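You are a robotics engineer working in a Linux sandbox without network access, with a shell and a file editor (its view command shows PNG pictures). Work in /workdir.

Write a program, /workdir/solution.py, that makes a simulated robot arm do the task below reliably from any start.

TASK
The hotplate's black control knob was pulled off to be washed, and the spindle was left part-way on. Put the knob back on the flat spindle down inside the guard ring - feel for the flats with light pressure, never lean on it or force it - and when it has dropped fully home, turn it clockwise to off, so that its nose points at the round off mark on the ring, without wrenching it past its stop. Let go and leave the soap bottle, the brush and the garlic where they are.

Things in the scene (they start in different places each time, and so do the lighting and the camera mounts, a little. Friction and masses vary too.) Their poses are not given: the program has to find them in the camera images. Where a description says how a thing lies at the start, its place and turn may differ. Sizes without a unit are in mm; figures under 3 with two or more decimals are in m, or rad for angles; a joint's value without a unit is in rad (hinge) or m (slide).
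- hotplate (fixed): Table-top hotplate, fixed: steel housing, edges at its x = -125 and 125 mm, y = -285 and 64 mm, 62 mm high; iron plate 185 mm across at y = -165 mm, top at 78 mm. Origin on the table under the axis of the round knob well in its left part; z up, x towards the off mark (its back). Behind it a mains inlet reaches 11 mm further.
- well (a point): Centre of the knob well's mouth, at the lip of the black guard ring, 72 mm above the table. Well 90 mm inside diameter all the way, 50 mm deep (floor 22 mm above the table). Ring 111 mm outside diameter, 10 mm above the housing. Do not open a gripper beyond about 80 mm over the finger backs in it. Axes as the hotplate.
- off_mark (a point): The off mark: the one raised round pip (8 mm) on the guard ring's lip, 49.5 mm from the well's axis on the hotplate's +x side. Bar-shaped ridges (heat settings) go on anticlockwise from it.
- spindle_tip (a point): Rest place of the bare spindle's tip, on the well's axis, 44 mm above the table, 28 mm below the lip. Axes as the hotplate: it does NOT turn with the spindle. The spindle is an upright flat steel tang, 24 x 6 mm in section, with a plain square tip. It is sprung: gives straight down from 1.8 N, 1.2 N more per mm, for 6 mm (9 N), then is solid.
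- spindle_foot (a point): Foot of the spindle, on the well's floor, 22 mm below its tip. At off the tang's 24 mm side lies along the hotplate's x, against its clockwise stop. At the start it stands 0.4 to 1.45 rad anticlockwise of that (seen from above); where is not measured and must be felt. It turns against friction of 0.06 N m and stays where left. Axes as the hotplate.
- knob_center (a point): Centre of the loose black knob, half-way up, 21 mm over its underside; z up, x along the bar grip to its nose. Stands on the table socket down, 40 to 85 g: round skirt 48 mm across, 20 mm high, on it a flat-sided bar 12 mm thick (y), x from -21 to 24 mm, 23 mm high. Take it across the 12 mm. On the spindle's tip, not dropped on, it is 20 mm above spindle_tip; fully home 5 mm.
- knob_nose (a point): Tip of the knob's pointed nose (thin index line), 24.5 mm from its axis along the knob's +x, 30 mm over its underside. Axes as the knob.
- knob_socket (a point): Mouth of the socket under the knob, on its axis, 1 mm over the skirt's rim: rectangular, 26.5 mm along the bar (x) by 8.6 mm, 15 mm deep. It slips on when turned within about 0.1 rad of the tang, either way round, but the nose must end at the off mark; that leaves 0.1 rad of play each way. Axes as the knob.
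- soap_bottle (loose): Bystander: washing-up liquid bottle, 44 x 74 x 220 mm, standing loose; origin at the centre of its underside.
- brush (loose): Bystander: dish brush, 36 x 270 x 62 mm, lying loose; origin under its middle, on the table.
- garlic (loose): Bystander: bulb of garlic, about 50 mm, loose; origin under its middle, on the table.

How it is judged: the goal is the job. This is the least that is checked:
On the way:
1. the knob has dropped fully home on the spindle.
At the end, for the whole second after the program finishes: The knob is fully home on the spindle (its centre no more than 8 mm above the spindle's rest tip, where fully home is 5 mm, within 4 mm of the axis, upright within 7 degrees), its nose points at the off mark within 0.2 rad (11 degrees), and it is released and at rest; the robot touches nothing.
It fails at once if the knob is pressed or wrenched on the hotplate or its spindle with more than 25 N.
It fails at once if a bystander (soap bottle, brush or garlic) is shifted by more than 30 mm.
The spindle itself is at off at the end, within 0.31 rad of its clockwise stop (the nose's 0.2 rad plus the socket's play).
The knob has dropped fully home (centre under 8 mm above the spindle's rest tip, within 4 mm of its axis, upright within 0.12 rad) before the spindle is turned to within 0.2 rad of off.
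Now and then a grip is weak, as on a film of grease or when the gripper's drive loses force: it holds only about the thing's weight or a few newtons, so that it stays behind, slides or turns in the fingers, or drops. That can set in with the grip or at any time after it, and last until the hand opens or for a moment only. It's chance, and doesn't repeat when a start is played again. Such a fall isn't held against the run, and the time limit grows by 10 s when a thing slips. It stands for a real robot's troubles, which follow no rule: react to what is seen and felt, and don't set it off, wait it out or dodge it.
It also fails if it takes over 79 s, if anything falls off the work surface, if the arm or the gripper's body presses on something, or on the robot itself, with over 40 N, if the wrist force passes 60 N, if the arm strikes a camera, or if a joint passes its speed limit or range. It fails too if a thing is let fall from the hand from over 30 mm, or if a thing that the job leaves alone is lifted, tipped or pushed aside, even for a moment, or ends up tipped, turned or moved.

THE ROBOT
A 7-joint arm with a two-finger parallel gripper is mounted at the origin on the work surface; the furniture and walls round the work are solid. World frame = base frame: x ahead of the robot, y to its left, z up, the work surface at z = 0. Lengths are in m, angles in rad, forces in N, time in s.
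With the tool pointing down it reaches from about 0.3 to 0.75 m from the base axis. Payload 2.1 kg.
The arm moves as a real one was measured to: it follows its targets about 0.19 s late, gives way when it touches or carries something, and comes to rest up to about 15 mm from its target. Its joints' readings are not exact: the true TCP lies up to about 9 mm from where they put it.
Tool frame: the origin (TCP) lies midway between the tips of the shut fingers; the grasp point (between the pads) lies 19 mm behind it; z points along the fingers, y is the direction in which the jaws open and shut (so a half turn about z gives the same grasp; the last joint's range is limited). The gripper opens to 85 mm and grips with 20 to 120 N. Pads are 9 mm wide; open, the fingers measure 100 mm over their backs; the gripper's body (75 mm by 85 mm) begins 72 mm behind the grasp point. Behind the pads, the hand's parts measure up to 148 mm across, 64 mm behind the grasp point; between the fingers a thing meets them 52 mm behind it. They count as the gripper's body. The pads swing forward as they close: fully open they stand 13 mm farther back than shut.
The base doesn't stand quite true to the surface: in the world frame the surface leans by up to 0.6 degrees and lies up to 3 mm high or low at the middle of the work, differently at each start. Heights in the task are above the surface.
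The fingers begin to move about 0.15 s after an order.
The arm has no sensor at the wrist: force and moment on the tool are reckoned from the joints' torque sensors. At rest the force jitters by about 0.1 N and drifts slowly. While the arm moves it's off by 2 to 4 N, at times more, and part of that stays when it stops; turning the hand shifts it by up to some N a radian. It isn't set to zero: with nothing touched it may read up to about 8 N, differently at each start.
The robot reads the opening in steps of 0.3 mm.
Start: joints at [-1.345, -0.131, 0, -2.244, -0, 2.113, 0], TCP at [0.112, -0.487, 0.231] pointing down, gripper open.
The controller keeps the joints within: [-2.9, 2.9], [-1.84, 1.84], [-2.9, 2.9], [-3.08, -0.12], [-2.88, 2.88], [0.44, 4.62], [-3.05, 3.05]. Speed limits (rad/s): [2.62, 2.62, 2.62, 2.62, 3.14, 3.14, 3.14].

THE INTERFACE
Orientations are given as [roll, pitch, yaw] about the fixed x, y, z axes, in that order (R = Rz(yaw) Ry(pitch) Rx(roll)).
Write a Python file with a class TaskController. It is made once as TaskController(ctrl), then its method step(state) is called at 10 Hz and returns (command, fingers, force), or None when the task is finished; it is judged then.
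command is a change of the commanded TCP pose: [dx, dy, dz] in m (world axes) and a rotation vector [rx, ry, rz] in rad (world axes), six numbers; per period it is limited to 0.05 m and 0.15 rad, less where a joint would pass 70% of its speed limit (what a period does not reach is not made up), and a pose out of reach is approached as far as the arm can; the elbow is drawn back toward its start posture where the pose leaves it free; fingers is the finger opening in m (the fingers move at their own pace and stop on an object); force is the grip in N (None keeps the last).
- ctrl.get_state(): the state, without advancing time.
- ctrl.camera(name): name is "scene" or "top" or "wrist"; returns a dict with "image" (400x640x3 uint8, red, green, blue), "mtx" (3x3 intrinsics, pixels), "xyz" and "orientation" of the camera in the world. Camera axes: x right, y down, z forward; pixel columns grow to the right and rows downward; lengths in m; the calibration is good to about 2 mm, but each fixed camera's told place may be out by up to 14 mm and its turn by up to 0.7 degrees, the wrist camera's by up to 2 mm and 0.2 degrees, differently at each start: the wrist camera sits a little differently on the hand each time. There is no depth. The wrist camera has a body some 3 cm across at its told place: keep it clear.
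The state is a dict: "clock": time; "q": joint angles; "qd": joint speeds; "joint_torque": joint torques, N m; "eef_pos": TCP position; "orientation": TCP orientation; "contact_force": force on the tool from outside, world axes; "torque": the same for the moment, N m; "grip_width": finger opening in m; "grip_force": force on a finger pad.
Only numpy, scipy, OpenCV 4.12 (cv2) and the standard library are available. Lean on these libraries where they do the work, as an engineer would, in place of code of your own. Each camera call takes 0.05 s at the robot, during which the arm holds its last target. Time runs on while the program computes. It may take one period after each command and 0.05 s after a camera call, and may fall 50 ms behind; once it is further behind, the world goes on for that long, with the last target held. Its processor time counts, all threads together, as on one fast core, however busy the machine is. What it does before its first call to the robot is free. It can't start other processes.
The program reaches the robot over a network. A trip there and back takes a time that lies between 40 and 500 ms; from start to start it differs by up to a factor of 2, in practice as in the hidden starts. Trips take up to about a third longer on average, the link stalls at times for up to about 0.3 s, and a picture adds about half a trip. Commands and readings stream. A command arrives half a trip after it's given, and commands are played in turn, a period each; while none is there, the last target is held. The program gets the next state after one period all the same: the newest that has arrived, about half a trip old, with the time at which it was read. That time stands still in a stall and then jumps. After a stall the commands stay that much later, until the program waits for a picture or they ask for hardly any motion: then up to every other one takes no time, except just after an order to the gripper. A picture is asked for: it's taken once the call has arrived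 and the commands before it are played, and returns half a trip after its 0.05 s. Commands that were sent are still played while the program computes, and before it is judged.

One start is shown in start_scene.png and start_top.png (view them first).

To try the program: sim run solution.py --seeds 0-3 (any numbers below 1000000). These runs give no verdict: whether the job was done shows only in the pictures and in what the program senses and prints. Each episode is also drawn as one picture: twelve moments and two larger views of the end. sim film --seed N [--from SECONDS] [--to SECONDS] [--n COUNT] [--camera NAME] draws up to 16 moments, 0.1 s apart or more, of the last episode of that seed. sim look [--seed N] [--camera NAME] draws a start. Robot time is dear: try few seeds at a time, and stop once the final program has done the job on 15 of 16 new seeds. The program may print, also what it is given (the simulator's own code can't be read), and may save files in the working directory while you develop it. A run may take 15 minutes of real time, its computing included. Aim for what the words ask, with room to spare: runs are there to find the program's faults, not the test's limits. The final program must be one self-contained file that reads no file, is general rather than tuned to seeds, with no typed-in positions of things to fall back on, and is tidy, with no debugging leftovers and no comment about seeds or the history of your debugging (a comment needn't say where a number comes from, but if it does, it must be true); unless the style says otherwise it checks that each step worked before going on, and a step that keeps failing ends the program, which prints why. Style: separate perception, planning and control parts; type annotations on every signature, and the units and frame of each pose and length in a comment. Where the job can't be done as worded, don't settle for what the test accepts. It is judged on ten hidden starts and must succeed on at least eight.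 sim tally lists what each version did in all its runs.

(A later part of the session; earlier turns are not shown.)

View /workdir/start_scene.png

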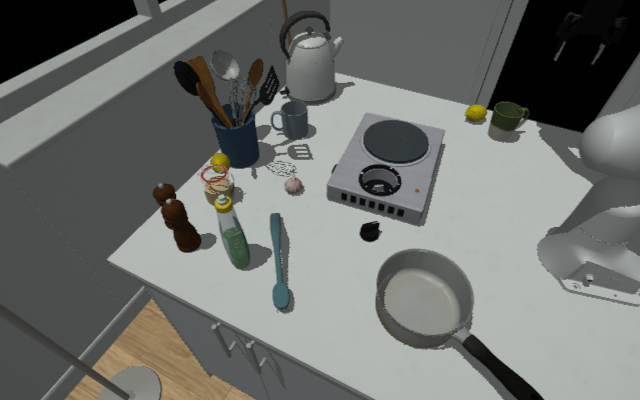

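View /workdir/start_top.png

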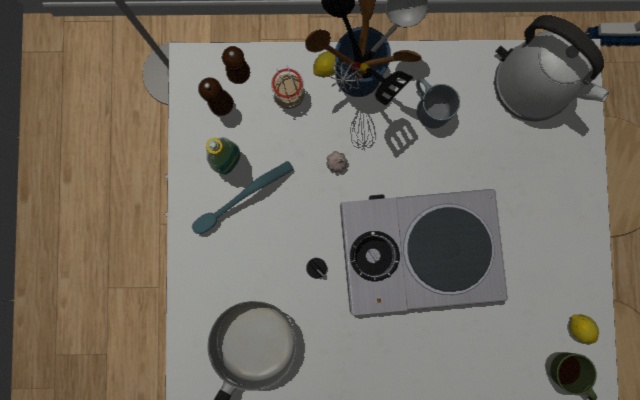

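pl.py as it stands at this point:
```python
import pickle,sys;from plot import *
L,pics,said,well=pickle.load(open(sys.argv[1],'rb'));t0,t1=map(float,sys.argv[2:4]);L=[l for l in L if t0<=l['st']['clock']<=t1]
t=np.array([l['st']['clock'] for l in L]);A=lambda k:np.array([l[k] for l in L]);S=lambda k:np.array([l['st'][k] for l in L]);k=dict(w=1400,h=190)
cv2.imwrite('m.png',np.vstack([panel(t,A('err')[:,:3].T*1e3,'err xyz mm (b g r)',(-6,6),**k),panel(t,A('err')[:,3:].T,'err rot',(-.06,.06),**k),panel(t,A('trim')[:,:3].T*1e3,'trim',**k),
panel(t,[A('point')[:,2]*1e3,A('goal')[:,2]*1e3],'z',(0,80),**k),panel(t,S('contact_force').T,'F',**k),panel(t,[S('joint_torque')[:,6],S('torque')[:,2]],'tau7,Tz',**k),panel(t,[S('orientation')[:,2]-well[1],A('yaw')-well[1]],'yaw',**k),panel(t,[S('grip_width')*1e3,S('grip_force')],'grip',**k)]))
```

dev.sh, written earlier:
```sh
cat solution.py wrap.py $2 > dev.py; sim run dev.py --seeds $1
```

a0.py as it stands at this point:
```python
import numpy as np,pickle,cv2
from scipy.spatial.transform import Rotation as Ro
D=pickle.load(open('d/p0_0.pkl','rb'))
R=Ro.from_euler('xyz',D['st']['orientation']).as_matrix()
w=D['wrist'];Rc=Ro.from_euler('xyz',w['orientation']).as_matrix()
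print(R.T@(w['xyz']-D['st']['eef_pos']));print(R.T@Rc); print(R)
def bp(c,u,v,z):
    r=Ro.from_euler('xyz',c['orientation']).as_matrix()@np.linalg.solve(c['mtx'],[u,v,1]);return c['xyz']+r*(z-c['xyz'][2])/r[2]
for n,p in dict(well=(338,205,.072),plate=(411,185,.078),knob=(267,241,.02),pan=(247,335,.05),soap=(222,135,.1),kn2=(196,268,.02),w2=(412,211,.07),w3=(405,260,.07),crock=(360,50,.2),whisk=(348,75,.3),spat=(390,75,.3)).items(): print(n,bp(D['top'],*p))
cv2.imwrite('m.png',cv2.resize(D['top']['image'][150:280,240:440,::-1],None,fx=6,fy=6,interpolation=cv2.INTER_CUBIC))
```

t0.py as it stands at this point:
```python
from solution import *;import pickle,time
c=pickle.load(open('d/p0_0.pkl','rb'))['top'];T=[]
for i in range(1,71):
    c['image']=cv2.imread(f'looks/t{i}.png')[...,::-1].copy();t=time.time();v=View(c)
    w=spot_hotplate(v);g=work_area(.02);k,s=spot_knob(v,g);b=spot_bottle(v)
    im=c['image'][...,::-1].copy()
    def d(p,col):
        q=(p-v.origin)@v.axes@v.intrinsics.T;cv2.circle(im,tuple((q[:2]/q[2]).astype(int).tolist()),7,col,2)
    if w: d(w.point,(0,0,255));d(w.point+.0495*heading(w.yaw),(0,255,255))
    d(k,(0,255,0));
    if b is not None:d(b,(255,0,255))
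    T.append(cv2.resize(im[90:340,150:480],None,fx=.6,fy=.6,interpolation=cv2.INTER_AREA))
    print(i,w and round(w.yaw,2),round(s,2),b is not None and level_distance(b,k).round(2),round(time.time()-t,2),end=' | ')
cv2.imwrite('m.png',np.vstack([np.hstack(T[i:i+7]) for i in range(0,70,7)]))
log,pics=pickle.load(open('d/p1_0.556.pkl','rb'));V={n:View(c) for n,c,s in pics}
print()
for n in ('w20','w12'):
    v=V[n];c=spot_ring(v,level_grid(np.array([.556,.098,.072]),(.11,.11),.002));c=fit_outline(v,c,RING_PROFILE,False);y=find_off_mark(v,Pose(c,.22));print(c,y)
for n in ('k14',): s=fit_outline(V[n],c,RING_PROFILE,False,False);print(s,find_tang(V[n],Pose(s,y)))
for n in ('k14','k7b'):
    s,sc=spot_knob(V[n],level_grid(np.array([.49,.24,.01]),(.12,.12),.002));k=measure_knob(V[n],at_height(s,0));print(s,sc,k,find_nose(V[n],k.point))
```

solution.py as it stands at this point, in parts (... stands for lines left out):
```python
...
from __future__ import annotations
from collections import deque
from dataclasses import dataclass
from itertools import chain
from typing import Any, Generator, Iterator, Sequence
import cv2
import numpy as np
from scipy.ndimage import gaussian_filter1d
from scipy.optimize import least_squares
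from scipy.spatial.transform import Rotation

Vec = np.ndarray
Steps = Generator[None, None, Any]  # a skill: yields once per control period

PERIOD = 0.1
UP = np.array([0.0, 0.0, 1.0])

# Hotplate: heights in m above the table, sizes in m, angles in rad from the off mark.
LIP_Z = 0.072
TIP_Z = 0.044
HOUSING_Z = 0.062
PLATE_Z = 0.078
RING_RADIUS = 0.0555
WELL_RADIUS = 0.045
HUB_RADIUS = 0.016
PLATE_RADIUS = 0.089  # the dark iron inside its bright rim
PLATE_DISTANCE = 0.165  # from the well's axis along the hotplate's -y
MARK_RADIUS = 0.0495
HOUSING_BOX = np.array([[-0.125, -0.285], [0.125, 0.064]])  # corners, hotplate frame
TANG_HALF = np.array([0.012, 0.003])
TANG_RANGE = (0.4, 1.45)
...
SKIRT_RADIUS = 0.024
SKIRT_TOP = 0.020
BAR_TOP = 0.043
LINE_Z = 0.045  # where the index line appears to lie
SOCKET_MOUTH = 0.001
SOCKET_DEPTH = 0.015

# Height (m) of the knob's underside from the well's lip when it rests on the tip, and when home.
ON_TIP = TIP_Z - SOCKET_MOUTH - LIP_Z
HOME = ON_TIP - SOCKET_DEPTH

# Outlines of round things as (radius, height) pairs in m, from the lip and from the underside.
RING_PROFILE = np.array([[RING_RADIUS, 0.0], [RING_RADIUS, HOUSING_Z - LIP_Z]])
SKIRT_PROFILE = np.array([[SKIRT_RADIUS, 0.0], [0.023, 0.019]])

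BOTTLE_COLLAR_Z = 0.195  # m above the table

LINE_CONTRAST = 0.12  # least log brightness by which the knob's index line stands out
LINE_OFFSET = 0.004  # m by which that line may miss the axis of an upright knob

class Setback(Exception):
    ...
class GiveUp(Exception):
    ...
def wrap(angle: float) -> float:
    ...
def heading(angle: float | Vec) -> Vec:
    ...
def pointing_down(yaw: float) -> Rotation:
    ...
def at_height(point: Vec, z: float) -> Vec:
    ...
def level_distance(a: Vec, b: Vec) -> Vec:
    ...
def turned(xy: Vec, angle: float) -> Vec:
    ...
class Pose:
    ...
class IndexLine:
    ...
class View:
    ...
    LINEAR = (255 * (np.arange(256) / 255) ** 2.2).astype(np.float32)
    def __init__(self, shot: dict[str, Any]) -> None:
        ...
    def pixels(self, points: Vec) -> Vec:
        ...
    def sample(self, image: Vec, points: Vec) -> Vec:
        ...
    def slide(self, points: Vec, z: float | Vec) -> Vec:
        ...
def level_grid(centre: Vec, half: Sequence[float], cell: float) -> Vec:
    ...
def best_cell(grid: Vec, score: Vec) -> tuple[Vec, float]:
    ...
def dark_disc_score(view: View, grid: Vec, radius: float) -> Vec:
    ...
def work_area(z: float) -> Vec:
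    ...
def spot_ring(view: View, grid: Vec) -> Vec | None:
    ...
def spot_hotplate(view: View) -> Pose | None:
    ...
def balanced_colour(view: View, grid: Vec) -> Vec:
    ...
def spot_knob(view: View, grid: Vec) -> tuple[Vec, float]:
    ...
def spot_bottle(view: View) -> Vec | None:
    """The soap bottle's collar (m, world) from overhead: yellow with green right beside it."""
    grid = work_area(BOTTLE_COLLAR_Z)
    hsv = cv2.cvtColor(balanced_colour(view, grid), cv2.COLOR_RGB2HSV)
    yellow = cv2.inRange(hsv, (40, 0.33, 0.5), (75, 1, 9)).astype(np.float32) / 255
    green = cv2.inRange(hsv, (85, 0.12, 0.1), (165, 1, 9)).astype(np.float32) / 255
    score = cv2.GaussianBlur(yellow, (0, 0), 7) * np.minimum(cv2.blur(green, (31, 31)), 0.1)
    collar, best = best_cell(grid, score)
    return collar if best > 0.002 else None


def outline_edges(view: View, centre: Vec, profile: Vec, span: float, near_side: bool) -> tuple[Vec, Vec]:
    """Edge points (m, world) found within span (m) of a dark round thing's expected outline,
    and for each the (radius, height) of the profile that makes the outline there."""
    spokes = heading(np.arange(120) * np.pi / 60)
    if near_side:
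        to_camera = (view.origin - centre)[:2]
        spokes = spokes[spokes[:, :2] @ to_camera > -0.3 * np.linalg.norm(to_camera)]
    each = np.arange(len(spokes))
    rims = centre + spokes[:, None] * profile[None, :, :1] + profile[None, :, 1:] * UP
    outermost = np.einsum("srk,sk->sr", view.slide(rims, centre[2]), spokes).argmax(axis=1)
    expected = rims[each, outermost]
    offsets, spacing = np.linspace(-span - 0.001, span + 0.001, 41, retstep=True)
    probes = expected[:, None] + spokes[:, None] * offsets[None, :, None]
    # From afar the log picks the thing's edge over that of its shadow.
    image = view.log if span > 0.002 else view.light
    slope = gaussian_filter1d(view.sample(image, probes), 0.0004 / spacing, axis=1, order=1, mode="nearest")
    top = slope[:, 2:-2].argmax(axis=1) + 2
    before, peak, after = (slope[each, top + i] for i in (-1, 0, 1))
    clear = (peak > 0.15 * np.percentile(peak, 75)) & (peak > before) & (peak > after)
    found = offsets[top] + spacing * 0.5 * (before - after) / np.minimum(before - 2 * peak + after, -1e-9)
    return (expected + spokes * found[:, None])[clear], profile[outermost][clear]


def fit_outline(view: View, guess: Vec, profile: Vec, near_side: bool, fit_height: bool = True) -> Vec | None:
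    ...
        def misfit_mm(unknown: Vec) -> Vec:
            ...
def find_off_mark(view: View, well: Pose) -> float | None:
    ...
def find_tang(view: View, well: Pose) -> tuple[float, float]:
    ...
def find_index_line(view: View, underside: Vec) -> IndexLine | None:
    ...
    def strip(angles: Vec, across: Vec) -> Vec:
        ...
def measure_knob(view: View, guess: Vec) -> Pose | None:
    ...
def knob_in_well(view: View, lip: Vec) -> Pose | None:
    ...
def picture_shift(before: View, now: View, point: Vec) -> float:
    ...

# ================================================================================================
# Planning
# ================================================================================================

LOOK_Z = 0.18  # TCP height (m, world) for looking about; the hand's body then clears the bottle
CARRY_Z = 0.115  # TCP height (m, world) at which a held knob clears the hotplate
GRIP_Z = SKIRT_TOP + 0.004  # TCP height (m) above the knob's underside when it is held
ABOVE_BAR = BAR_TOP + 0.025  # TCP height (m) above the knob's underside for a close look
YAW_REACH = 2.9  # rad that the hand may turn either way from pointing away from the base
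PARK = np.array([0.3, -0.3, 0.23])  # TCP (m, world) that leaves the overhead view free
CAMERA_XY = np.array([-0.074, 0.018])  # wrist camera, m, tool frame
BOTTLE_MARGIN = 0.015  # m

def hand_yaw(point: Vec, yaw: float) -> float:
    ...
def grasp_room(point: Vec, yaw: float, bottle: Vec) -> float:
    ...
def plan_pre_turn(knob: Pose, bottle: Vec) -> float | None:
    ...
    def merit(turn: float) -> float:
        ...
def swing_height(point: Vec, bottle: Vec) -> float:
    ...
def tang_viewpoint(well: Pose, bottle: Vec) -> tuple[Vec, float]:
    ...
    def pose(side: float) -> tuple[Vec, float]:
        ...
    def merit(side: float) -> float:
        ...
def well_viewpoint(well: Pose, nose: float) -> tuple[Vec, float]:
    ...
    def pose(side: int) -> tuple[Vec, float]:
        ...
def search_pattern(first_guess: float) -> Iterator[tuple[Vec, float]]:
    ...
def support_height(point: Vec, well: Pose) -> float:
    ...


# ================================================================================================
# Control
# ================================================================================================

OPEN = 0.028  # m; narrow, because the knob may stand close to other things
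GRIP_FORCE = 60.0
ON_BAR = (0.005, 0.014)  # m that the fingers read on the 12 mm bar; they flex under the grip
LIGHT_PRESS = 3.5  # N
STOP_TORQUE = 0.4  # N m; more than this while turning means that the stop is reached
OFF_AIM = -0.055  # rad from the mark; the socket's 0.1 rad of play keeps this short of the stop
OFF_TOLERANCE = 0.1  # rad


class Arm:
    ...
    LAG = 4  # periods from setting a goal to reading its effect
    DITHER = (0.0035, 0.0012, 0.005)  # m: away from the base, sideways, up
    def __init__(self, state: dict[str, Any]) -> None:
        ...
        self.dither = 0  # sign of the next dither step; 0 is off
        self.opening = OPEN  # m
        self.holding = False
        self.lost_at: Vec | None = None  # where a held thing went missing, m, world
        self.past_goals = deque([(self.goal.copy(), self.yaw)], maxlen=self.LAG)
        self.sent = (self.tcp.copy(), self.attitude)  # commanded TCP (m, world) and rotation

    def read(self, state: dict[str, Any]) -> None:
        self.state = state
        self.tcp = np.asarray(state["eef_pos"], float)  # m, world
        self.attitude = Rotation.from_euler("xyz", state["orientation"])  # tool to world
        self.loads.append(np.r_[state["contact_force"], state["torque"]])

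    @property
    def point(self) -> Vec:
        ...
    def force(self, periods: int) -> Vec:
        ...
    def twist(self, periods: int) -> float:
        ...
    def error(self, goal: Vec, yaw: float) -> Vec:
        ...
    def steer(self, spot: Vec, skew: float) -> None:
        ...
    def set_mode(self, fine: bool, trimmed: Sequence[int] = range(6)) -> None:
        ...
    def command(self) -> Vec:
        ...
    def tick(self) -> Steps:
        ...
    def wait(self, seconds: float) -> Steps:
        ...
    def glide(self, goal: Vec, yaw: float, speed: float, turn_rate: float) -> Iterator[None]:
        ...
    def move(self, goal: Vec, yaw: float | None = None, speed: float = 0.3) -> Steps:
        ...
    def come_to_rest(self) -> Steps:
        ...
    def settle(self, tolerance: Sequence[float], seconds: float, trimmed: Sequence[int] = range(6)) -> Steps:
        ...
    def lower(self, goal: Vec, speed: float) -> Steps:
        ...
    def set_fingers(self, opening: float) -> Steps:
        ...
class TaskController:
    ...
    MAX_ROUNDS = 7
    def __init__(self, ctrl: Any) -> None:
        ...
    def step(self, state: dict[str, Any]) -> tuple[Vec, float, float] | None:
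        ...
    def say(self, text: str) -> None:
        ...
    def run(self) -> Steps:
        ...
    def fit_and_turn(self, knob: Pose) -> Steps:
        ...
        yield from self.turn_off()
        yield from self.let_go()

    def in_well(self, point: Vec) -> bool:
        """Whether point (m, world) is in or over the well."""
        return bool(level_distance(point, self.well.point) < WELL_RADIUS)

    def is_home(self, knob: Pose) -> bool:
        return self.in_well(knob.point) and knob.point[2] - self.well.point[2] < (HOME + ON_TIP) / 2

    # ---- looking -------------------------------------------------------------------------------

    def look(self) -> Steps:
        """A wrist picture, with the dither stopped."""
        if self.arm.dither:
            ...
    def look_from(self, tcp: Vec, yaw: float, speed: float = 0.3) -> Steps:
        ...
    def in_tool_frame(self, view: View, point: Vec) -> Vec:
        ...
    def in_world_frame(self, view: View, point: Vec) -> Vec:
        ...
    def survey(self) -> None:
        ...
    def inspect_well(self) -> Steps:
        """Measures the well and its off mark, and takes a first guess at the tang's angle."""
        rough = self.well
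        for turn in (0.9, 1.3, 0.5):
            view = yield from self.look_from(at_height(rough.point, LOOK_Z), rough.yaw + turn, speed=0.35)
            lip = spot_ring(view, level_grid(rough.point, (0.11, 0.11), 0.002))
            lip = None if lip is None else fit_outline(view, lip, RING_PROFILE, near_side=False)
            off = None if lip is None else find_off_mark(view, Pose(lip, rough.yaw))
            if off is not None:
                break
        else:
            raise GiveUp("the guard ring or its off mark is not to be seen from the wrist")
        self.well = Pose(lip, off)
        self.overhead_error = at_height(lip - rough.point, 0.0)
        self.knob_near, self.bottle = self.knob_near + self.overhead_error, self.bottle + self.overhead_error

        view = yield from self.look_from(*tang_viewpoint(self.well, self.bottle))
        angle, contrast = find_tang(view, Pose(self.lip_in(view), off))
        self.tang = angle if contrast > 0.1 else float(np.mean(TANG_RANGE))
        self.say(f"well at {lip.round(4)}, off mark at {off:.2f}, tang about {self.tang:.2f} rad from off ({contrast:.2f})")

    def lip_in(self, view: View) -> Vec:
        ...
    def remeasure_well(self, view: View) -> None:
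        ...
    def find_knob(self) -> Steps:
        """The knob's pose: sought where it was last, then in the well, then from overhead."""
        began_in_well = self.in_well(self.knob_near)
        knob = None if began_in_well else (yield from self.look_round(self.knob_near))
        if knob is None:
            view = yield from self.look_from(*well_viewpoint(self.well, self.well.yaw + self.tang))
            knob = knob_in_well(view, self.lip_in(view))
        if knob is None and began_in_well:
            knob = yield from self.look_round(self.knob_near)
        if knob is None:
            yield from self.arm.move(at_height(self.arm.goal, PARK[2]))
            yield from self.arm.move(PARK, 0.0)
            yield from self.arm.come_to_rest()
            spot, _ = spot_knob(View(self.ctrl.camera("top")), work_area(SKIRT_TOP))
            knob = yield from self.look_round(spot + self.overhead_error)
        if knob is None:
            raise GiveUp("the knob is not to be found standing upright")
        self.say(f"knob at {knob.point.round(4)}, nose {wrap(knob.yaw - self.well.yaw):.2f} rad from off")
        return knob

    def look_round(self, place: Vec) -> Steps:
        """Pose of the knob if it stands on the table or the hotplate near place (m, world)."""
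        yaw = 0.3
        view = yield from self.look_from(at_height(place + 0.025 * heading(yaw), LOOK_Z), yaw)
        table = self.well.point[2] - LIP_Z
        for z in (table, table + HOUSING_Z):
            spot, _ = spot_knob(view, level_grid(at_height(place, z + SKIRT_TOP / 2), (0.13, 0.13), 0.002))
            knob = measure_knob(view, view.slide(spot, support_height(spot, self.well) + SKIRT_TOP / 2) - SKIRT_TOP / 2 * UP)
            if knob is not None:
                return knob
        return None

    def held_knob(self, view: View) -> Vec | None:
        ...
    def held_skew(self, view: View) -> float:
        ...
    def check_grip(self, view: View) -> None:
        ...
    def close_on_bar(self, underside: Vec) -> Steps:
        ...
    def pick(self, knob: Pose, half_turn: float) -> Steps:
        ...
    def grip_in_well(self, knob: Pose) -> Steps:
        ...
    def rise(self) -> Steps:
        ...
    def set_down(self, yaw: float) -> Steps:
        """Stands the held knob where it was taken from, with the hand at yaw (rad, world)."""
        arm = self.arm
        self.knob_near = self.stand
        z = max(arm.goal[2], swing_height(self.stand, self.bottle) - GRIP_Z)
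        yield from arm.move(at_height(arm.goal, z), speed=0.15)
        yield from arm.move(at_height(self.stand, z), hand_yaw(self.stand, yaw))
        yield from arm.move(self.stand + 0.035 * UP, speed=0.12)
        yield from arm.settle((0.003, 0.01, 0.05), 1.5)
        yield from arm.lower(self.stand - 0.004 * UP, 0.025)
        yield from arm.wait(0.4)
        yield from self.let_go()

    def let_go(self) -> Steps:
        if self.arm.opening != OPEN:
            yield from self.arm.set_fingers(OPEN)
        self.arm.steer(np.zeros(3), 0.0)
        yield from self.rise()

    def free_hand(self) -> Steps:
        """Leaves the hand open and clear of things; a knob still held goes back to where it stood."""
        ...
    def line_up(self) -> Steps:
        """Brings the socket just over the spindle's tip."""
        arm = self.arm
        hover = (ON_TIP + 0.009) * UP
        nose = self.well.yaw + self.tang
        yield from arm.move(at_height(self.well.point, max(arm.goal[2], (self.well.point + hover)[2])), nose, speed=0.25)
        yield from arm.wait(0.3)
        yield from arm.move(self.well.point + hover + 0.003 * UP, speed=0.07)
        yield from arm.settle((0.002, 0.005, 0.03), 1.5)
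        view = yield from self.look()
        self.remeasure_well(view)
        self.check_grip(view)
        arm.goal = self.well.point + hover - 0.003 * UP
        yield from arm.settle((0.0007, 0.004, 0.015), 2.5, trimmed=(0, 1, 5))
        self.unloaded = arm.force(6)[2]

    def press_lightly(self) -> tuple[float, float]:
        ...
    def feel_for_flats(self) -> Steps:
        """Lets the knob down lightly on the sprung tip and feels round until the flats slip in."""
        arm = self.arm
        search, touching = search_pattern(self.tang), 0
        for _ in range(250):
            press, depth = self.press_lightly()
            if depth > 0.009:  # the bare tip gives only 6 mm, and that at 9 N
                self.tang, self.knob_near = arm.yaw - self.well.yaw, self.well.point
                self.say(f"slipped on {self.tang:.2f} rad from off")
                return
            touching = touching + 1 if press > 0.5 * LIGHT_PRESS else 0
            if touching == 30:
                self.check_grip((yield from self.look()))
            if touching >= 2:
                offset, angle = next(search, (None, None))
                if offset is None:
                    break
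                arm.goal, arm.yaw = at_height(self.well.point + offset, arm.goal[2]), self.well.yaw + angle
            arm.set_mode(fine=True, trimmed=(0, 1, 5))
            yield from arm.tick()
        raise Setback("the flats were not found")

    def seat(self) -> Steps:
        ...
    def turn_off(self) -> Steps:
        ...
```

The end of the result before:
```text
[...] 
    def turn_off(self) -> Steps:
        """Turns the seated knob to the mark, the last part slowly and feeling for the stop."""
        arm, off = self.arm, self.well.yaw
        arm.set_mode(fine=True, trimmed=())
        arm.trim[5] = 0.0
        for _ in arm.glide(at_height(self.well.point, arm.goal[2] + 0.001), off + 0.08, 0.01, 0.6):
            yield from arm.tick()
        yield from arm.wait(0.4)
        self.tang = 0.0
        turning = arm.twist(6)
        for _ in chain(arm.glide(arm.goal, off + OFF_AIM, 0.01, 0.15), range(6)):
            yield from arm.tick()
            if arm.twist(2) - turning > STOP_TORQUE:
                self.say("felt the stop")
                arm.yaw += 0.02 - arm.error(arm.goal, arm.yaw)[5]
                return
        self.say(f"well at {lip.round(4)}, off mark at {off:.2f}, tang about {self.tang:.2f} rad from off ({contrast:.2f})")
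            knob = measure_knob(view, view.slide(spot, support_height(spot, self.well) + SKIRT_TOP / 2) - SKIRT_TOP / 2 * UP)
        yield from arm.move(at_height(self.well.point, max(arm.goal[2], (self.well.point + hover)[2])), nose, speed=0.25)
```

```bash
cd /workdir; python3 - <<'E'
exec(open('ed.py').read())
rep(' rad from off ({contrast:.2f})")',' rad from off")')
rep("""            knob = measure_knob(view, view.slide(spot, support_height(spot, self.well) + SKIRT_TOP / 2) - SKIRT_TOP / 2 * UP)
""","""            support = support_height(spot, self.well)
            knob = measure_knob(view, at_height(view.slide(spot, support + SKIRT_TOP / 2), support))
""")
rep("""        hover = (ON_TIP + 0.009) * UP
        nose = self.well.yaw + self.tang
        yield from arm.move(at_height(self.well.point, max(arm.goal[2], (self.well.point + hover)[2])), nose, speed=0.25)
        yield from arm.wait(0.3)
        yield from arm.move(self.well.point + hover + 0.003 * UP, speed=0.07)
""","""        hover = self.well.point + (ON_TIP + 0.012) * UP  # the knob's underside, m, world
        yield from arm.move(at_height(hover, max(arm.goal[2], hover[2])), self.well.yaw + self.tang, speed=0.25)
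        yield from arm.wait(0.3)
        yield from arm.move(hover, speed=0.07)
""")
rep("arm.goal = self.well.point + hover - 0.003 * UP","arm.goal = self.well.point + (ON_TIP + 0.006) * UP")
rep("self.stand + 0.035 * UP","self.stand + 0.028 * UP")
rep("GRIP_FORCE = 60.0\n","GRIP_FORCE = 60.0  # N\n")
rep("PERIOD = 0.1\n","PERIOD = 0.1  # s\n")
rep("    def let_go(self) -> Steps:\n",'    def let_go(self) -> Steps:\n        """Opens the fingers and rises clear."""\n')
rep("    def is_home(self, knob: Pose) -> bool:\n",'    def is_home(self, knob: Pose) -> bool:\n        """Whether the knob is right down on the spindle."""\n')
rep("    def read(self, state: dict[str, Any]) -> None:\n",'    def read(self, state: dict[str, Any]) -> None:\n        """Takes in the newest state."""\n')
save()
E
python3 - <<'E'
import solution as S,pickle,cv2,numpy as np
c=pickle.load(open('d/p0_0.pkl','rb'))['top'];o=S.best_cell;R=[]
def b(g,s):
    p,v=o(g,s);R.append((v,(s*(S.level_distance(g,p)>.06)).max(),*p[:2]));return p,v
S.best_cell=b
for i in range(1,71):
    c['image']=cv2.imread(f'looks/t{i}.png')[...,::-1].copy();S.spot_bottle(S.View(c))
R=np.array(R);print(np.sort(R[:,0])[:5],np.sort(R[:,1]/R[:,0])[-5:],R[:,2:].min(0),R[:,2:].max(0))
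E
sim run solution.py --seeds 100-107
```

```text
[0.02702271 0.02707336 0.02743485 0.02751977 0.02788274] [0.50887711 0.74192774 0.89437357 0.92611661 0.98001678] [ 0.272 -0.36 ] [0.728 0.43 ]
seed 100: ran (34.18 s, 0.06 s of it while the program computed)
  peaks (forces smoothed over 0.04 s; joint_speed as a share of its limit): {'wrist_N': 5.83, 'joint_speed': 0.46}
  printed:
    [  5.2 s] well at [ 0.6066 -0.1321  0.0703], off mark at -0.22, tang about 1.38 rad from off
    [  6.7 s] knob at [4.812e-01 2.610e-01 3.000e-04], nose 0.13 rad from off
    [ 22.9 s] slipped on 1.38 rad from off
    [ 24.8 s] home, 17.4 mm down at 3.1 N
    [ 32.6 s] knob at [ 0.6057 -0.1311  0.0285], nose -0.02 rad from off
    [ 32.6 s] done: the knob is home and points at off
seed 101: ran (32.46 s, 0.06 s of it while the program computed)
  peaks (forces smoothed over 0.04 s; joint_speed as a share of its limit): {'wrist_N': 5.25, 'joint_speed': 0.53}
  printed:
    [  4.5 s] well at [ 0.5268 -0.0401  0.0691], off mark at 0.06, tang about 0.72 rad from off
    [  6.6 s] knob at [ 0.527   0.4091 -0.004 ], nose -1.40 rad from off
    [ 22.7 s] slipped on 0.72 rad from off
    [ 24.3 s] home, 17.3 mm down at 4.0 N
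    [ 30.9 s] knob at [ 0.5265 -0.0384  0.0263], nose -0.01 rad from off
    [ 30.9 s] done: the knob is home and points at off
seed 102: ran (30.3 s, 0.05 s of it while the program computed)
  peaks (forces smoothed over 0.04 s; joint_speed as a share of its limit): {'wrist_N': 11.21, 'joint_speed': 0.48}
  printed:
    [  4.6 s] well at [ 0.507  -0.0349  0.0663], off mark at -0.09, tang about 1.06 rad from off
    [  5.9 s] knob at [ 0.5063  0.206  -0.0046], nose 0.18 rad from off
    [ 20.3 s] slipped on 1.06 rad from off
    [ 21.8 s] home, 18.5 mm down at 3.6 N
    [ 28.8 s] knob at [ 0.5064 -0.0326  0.0232], nose -0.02 rad from off
    [ 28.8 s] done: the knob is home and points at off
seed 103: ran (33.02 s, 0.06 s of it while the program computed)
  peaks (forces smoothed over 0.04 s; joint_speed as a share of its limit): {'wrist_N': 5.69, 'joint_speed': 0.56}
  printed:
    [  4.8 s] well at [ 0.4759 -0.1302  0.0679], off mark at 0.18, tang about 1.28 rad from off
    [  6.3 s] knob at [ 0.4347  0.1619 -0.0033], nose -0.73 rad from off
    [ 22.2 s] slipped on 1.28 rad from off
    [ 24.1 s] home, 16.7 mm down at 3.8 N
    [ 31.4 s] knob at [ 0.4764 -0.1285  0.0245], nose -0.02 rad from off
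    [ 31.4 s] done: the knob is home and points at off
seed 104: ran (31.25 s, 0.05 s of it while the program computed)
  peaks (forces smoothed over 0.04 s; joint_speed as a share of its limit): {'wrist_N': 4.69, 'joint_speed': 0.47}
  printed:
    [  5.4 s] well at [0.6306 0.0572 0.071 ], off mark at -0.19, tang about 0.78 rad from off
    [  6.6 s] knob at [ 0.517   0.2075 -0.    ], nose 2.03 rad from off
    [ 21.4 s] slipped on 0.78 rad from off
    [ 22.9 s] home, 16.7 mm down at 4.5 N
    [ 29.6 s] knob at [0.6298 0.0584 0.0281], nose -0.03 rad from off
    [ 29.6 s] done: the knob is home and points at off
seed 105: ran (33.17 s, 0.05 s of it while the program computed)
  peaks (forces smoothed over 0.04 s; joint_speed as a share of its limit): {'wrist_N': 5.42, 'joint_speed': 0.46}
  printed:
    [  5.0 s] well at [ 0.5869 -0.024   0.0745], off mark at 0.01, tang about 0.80 rad from off
    [  6.3 s] knob at [0.5198 0.2674 0.0031], nose 1.28 rad from off
    [ 22.7 s] slipped on 0.80 rad from off
    [ 24.6 s] home, 16.9 mm down at 3.9 N
    [ 31.6 s] knob at [ 0.5865 -0.0213  0.0315], nose -0.02 rad from off
    [ 31.6 s] done: the knob is home and points at off
seed 106: ran (34.77 s, 0.06 s of it while the program computed)
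  peaks (forces smoothed over 0.04 s; joint_speed as a share of its limit): {'wrist_N': 5.83, 'joint_speed': 0.52}
  printed:
    [  4.9 s] well at [ 0.5046 -0.12    0.0694], off mark at -0.01, tang about 1.36 rad from off
    [  6.7 s] knob at [ 5.080e-01  2.273e-01 -5.000e-04], nose -2.19 rad from off
    [ 24.1 s] slipped on 1.36 rad from off
    [ 25.5 s] home, 17.3 mm down at 3.8 N
    [ 33.2 s] knob at [ 0.5043 -0.1181  0.0265], nose -0.01 rad from off
    [ 33.2 s] done: the knob is home and points at off
seed 107: ran (32.52 s)
  peaks (forces smoothed over 0.04 s; joint_speed as a share of its limit): {'wrist_N': 7.21, 'joint_speed': 0.45}
  printed:
    [  5.4 s] well at [ 0.5963 -0.044   0.0691], off mark at 0.13, tang about 0.86 rad from off
    [  6.7 s] knob at [ 0.4398  0.2179 -0.0026], nose -0.25 rad from off
    [ 22.3 s] slipped on 0.86 rad from off
    [ 23.9 s] home, 17.2 mm down at 3.8 N
    [ 30.9 s] knob at [ 0.5952 -0.0416  0.0272], nose -0.02 rad from off
    [ 30.9 s] done: the knob is home and points at off
seed 100 drawn, picture: /workdir/pics/film_27_100.png
seed 101 drawn, picture: /workdir/pics/film_27_101.png
seed 102 drawn, picture: /workdir/pics/film_27_102.png
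seed 103 drawn, picture: /workdir/pics/film_27_103.png
seed 104 drawn, picture: /workdir/pics/film_27_104.png
seed 105 drawn, picture: /workdir/pics/film_27_105.png
seed 106 drawn, picture: /workdir/pics/film_27_106.png
seed 107 drawn, picture: /workdir/pics/film_27_107.png
8 run
```

```bash
cd /workdir; python3 - <<'E'
exec(open('ed.py').read())
between("    score = cv2.GaussianBlur(yellow","def outline_edges",'''    broad = cv2.dilate(cv2.erode(yellow, np.ones((11, 11))), np.ones((35, 35)))  # too wide for a collar
    score = cv2.GaussianBlur(yellow * (1 - broad), (0, 0), 7) * np.minimum(cv2.blur(green, (31, 31)), 0.2)
    collar, best = best_cell(grid, score)
    return collar if best > 0.002 else None


''')
rep("yellow with green right beside it","a thin yellow ring with green beside it")
save()
E
python3 - <<'E'
import solution as S,pickle,cv2,numpy as np
c=pickle.load(open('d/p0_0.pkl','rb'))['top'];o=S.best_cell;R=[]
def b(g,s):
    p,v=o(g,s);R.append((v,(s*(S.level_distance(g,p)>.06)).max(),*p[:2]));return p,v
S.best_cell=b
for i in range(1,71):
    c['image']=cv2.imread(f'looks/t{i}.png')[...,::-1].copy();S.spot_bottle(S.View(c))
R=np.array(R);print(np.sort(R[:,0])[:5],np.sort(R[:,1]/R[:,0])[-5:],R[:,2:].min(0),R[:,2:].max(0))
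E
sh dev.sh 102 | tee o.txt; python3 pl.py $(grep -o 'd/r_.*pkl' o.txt) 6 28
```

View /workdir/m.png

```text
[0.05404543 0.05414673 0.0548697  0.05503954 0.05576549] [0.00514935 0.01070382 0.01612755 0.03166393 0.0853693 ] [0.634 0.244] [0.728 0.43 ]
seed 102: ran (30.2 s)
  peaks (forces smoothed over 0.04 s; joint_speed as a share of its limit): {'wrist_N': 10.92, 'joint_speed': 0.47}
  printed:
    [  4.7 s] well at [ 0.5071 -0.0349  0.0664], off mark at -0.09, tang about 1.06 rad from off
    [  6.0 s] knob at [ 0.5064  0.2061 -0.0057], nose 0.19 rad from off
    [ 20.3 s] slipped on 1.06 rad from off
    [ 21.7 s] home, 18.2 mm down at 3.5 N
    [ 28.7 s] knob at [ 0.5065 -0.0325  0.0232], nose -0.02 rad from off
    [ 28.7 s] done: the knob is home and points at off
    d/r_96132.pkl
seed 102 drawn, picture: /workdir/pics/film_28_102.png
1 run
```

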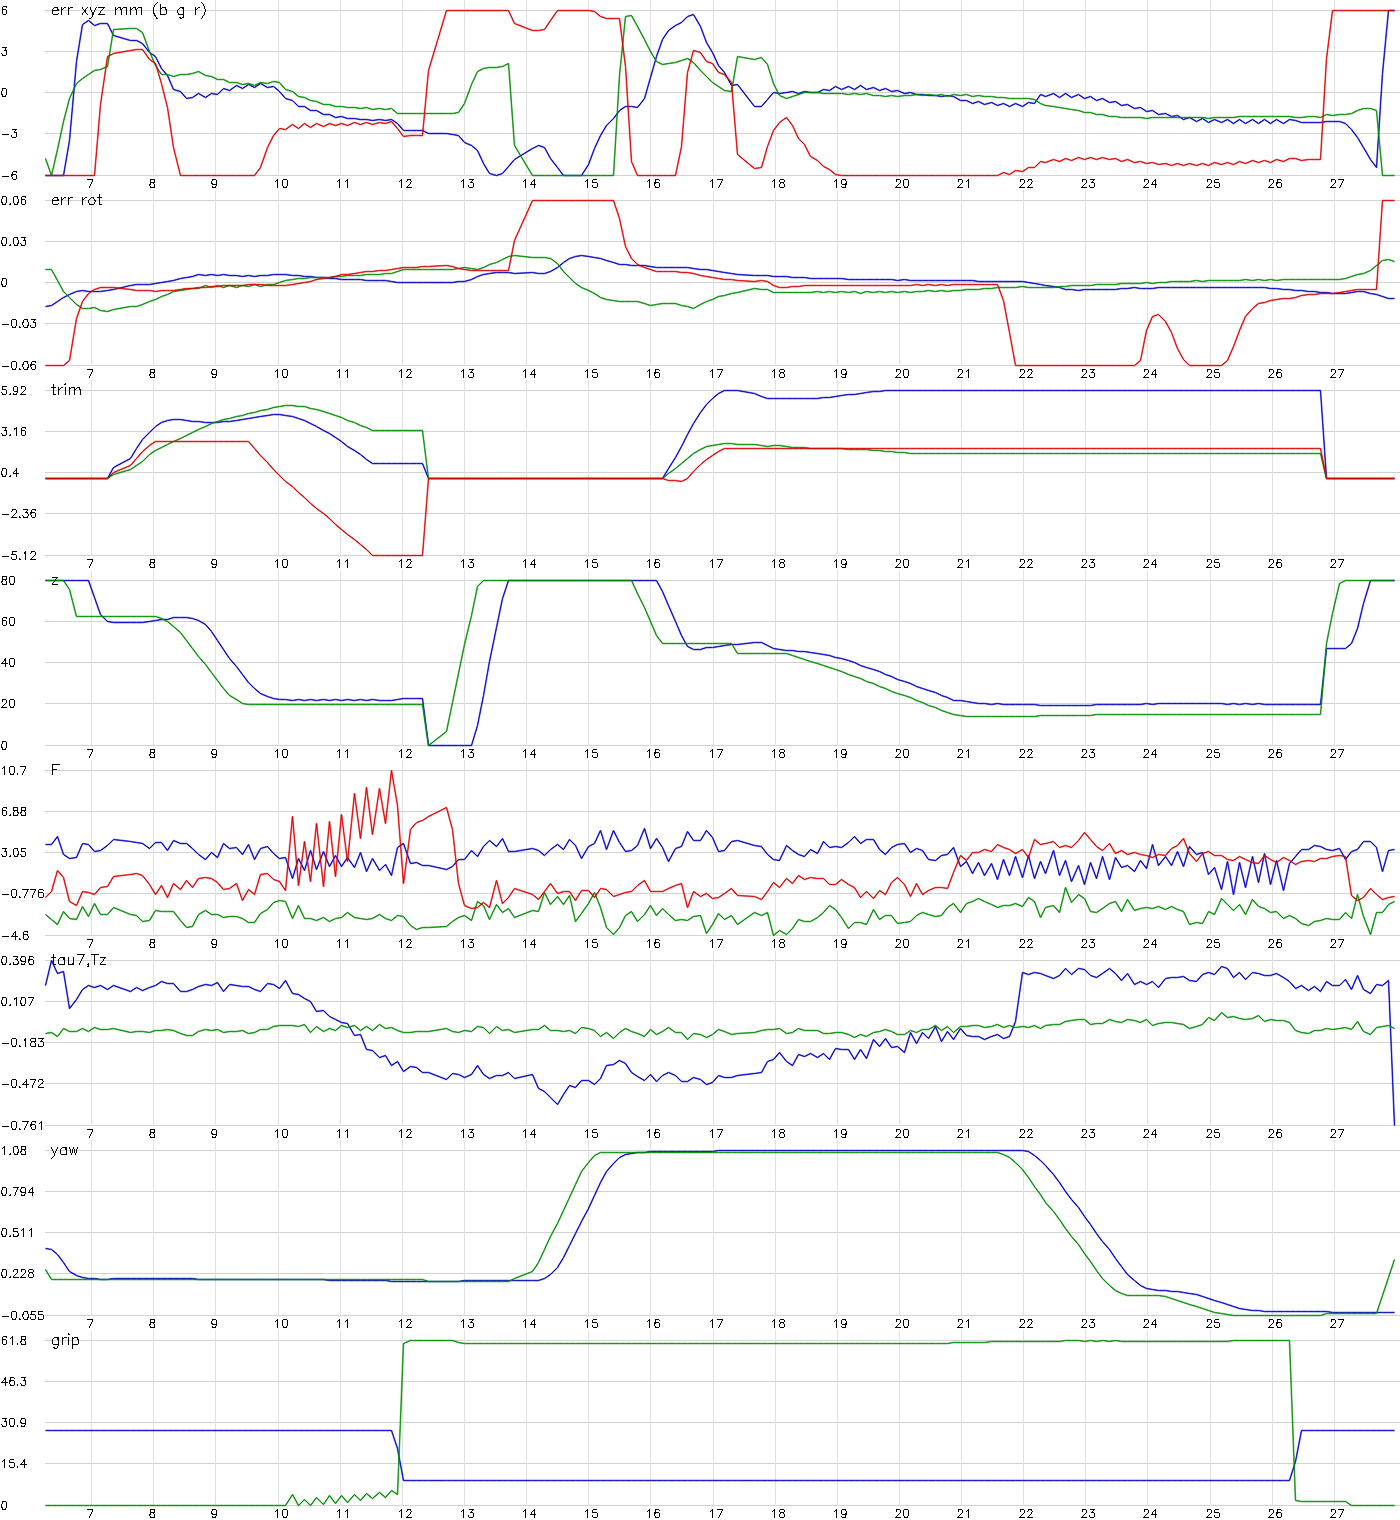

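```bash
cd /workdir; sed -i 's/^GRIP_Z = SKIRT_TOP + 0.004 /GRIP_Z = SKIRT_TOP + 0.0055 /; s/\[0.023, 0.019\]/[0.0229, 0.019]/' solution.py; sim run solution.py --seeds 200-207 > r1.txt; grep -v 'drawn\|printed\|well at' r1.txt
```

```text
seed 200: ran (31.68 s, 0.06 s of it while the program computed)
  peaks (forces smoothed over 0.04 s; joint_speed as a share of its limit): {'wrist_N': 5.72, 'joint_speed': 0.49}
    [  6.5 s] knob at [ 5.534e-01  1.495e-01 -1.000e-04], nose 2.26 rad from off
    [ 21.3 s] slipped on 0.94 rad from off
    [ 23.0 s] home, 16.9 mm down at 3.9 N
    [ 29.9 s] knob at [ 0.4776 -0.0324  0.0272], nose -0.01 rad from off
    [ 29.9 s] done: the knob is home and points at off
seed 201: ran (57.39 s, 0.06 s of it while the program computed)
  peaks (forces smoothed over 0.04 s; joint_speed as a share of its limit): {'wrist_N': 5.99, 'joint_speed': 0.48}
    [  6.7 s] knob at [ 0.5977  0.2952 -0.0014], nose 2.70 rad from off
    [  6.7 s] turning the knob on the table first
    [ 27.8 s] knob at [ 0.601   0.2967 -0.0021], nose 0.69 rad from off
    [ 34.0 s] the grip is weak: taking hold anew
    [ 35.6 s] the grip is weak: taking hold anew
    [ 47.3 s] slipped on 1.06 rad from off
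    [ 48.8 s] home, 18.1 mm down at 3.6 N
    [ 55.8 s] knob at [ 0.4743 -0.0093  0.0231], nose -0.02 rad from off
    [ 55.8 s] done: the knob is home and points at off
seed 202: ran (30.47 s, 0.05 s of it while the program computed)
  peaks (forces smoothed over 0.04 s; joint_speed as a share of its limit): {'wrist_N': 5.14, 'joint_speed': 0.46}
    [  6.2 s] knob at [ 5.022e-01  2.144e-01 -5.000e-04], nose 1.68 rad from off
    [ 21.0 s] slipped on 0.74 rad from off
    [ 22.6 s] home, 15.8 mm down at 3.5 N
    [ 29.0 s] knob at [ 0.4946 -0.07    0.0248], nose -0.03 rad from off
    [ 29.0 s] done: the knob is home and points at off
seed 203: ran (44.28 s, 0.07 s of it while the program computed)
  peaks (forces smoothed over 0.04 s; joint_speed as a share of its limit): {'wrist_N': 5.99, 'joint_speed': 0.58}
    [  6.3 s] knob at [0.5035 0.2088 0.0051], nose -0.92 rad from off
    [ 22.3 s] slipped on 0.72 rad from off
    [ 23.9 s] home, 16.4 mm down at 4.0 N
    [ 30.3 s] knob at [ 0.4522 -0.0578  0.0278], nose 0.27 rad from off
    [ 37.4 s] home, 17.3 mm down at 4.1 N
    [ 42.7 s] knob at [ 0.4522 -0.0581  0.0281], nose -0.00 rad from off
    [ 42.7 s] done: the knob is home and points at off
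seed 204: ran (30.92 s)
  peaks (forces smoothed over 0.04 s; joint_speed as a share of its limit): {'wrist_N': 4.66, 'joint_speed': 0.46}
    [  6.4 s] knob at [0.4499 0.2648 0.0025], nose 2.74 rad from off
    [ 22.4 s] slipped on 0.42 rad from off
    [ 23.7 s] home, 15.8 mm down at 3.1 N
    [ 29.4 s] knob at [ 0.6013 -0.0555  0.0292], nose -0.01 rad from off
    [ 29.4 s] done: the knob is home and points at off
seed 205: ran (32.01 s, 0.07 s of it while the program computed)
  peaks (forces smoothed over 0.04 s; joint_speed as a share of its limit): {'wrist_N': 5.42, 'joint_speed': 0.53}
    [  6.7 s] knob at [5.665e-01 2.265e-01 3.000e-04], nose -1.18 rad from off
    [ 22.2 s] slipped on 0.86 rad from off
    [ 23.6 s] home, 17.3 mm down at 4.1 N
    [ 30.4 s] knob at [ 0.5397 -0.1836  0.0283], nose -0.01 rad from off
    [ 30.4 s] done: the knob is home and points at off
seed 206: ran (33.92 s, 0.07 s of it while the program computed)
  peaks (forces smoothed over 0.04 s; joint_speed as a share of its limit): {'wrist_N': 6.46, 'joint_speed': 0.44}
    [  6.7 s] knob at [ 0.5563  0.278  -0.002 ], nose -2.95 rad from off
    [ 24.1 s] slipped on 1.32 rad from off
    [ 25.5 s] home, 16.2 mm down at 4.2 N
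    [ 29.7 s] felt the stop
    [ 32.3 s] knob at [ 0.5772 -0.0084  0.0251], nose -0.01 rad from off
    [ 32.3 s] done: the knob is home and points at off
seed 207: ran (30.56 s)
  peaks (forces smoothed over 0.04 s; joint_speed as a share of its limit): {'wrist_N': 6.36, 'joint_speed': 0.46}
    [  6.5 s] knob at [0.4837 0.3962 0.0041], nose 0.08 rad from off
    [ 20.1 s] slipped on 1.26 rad from off
    [ 21.6 s] home, 17.3 mm down at 4.2 N
    [ 29.0 s] knob at [0.6105 0.0548 0.031 ], nose -0.01 rad from off
    [ 29.0 s] done: the knob is home and points at off
8 run
```

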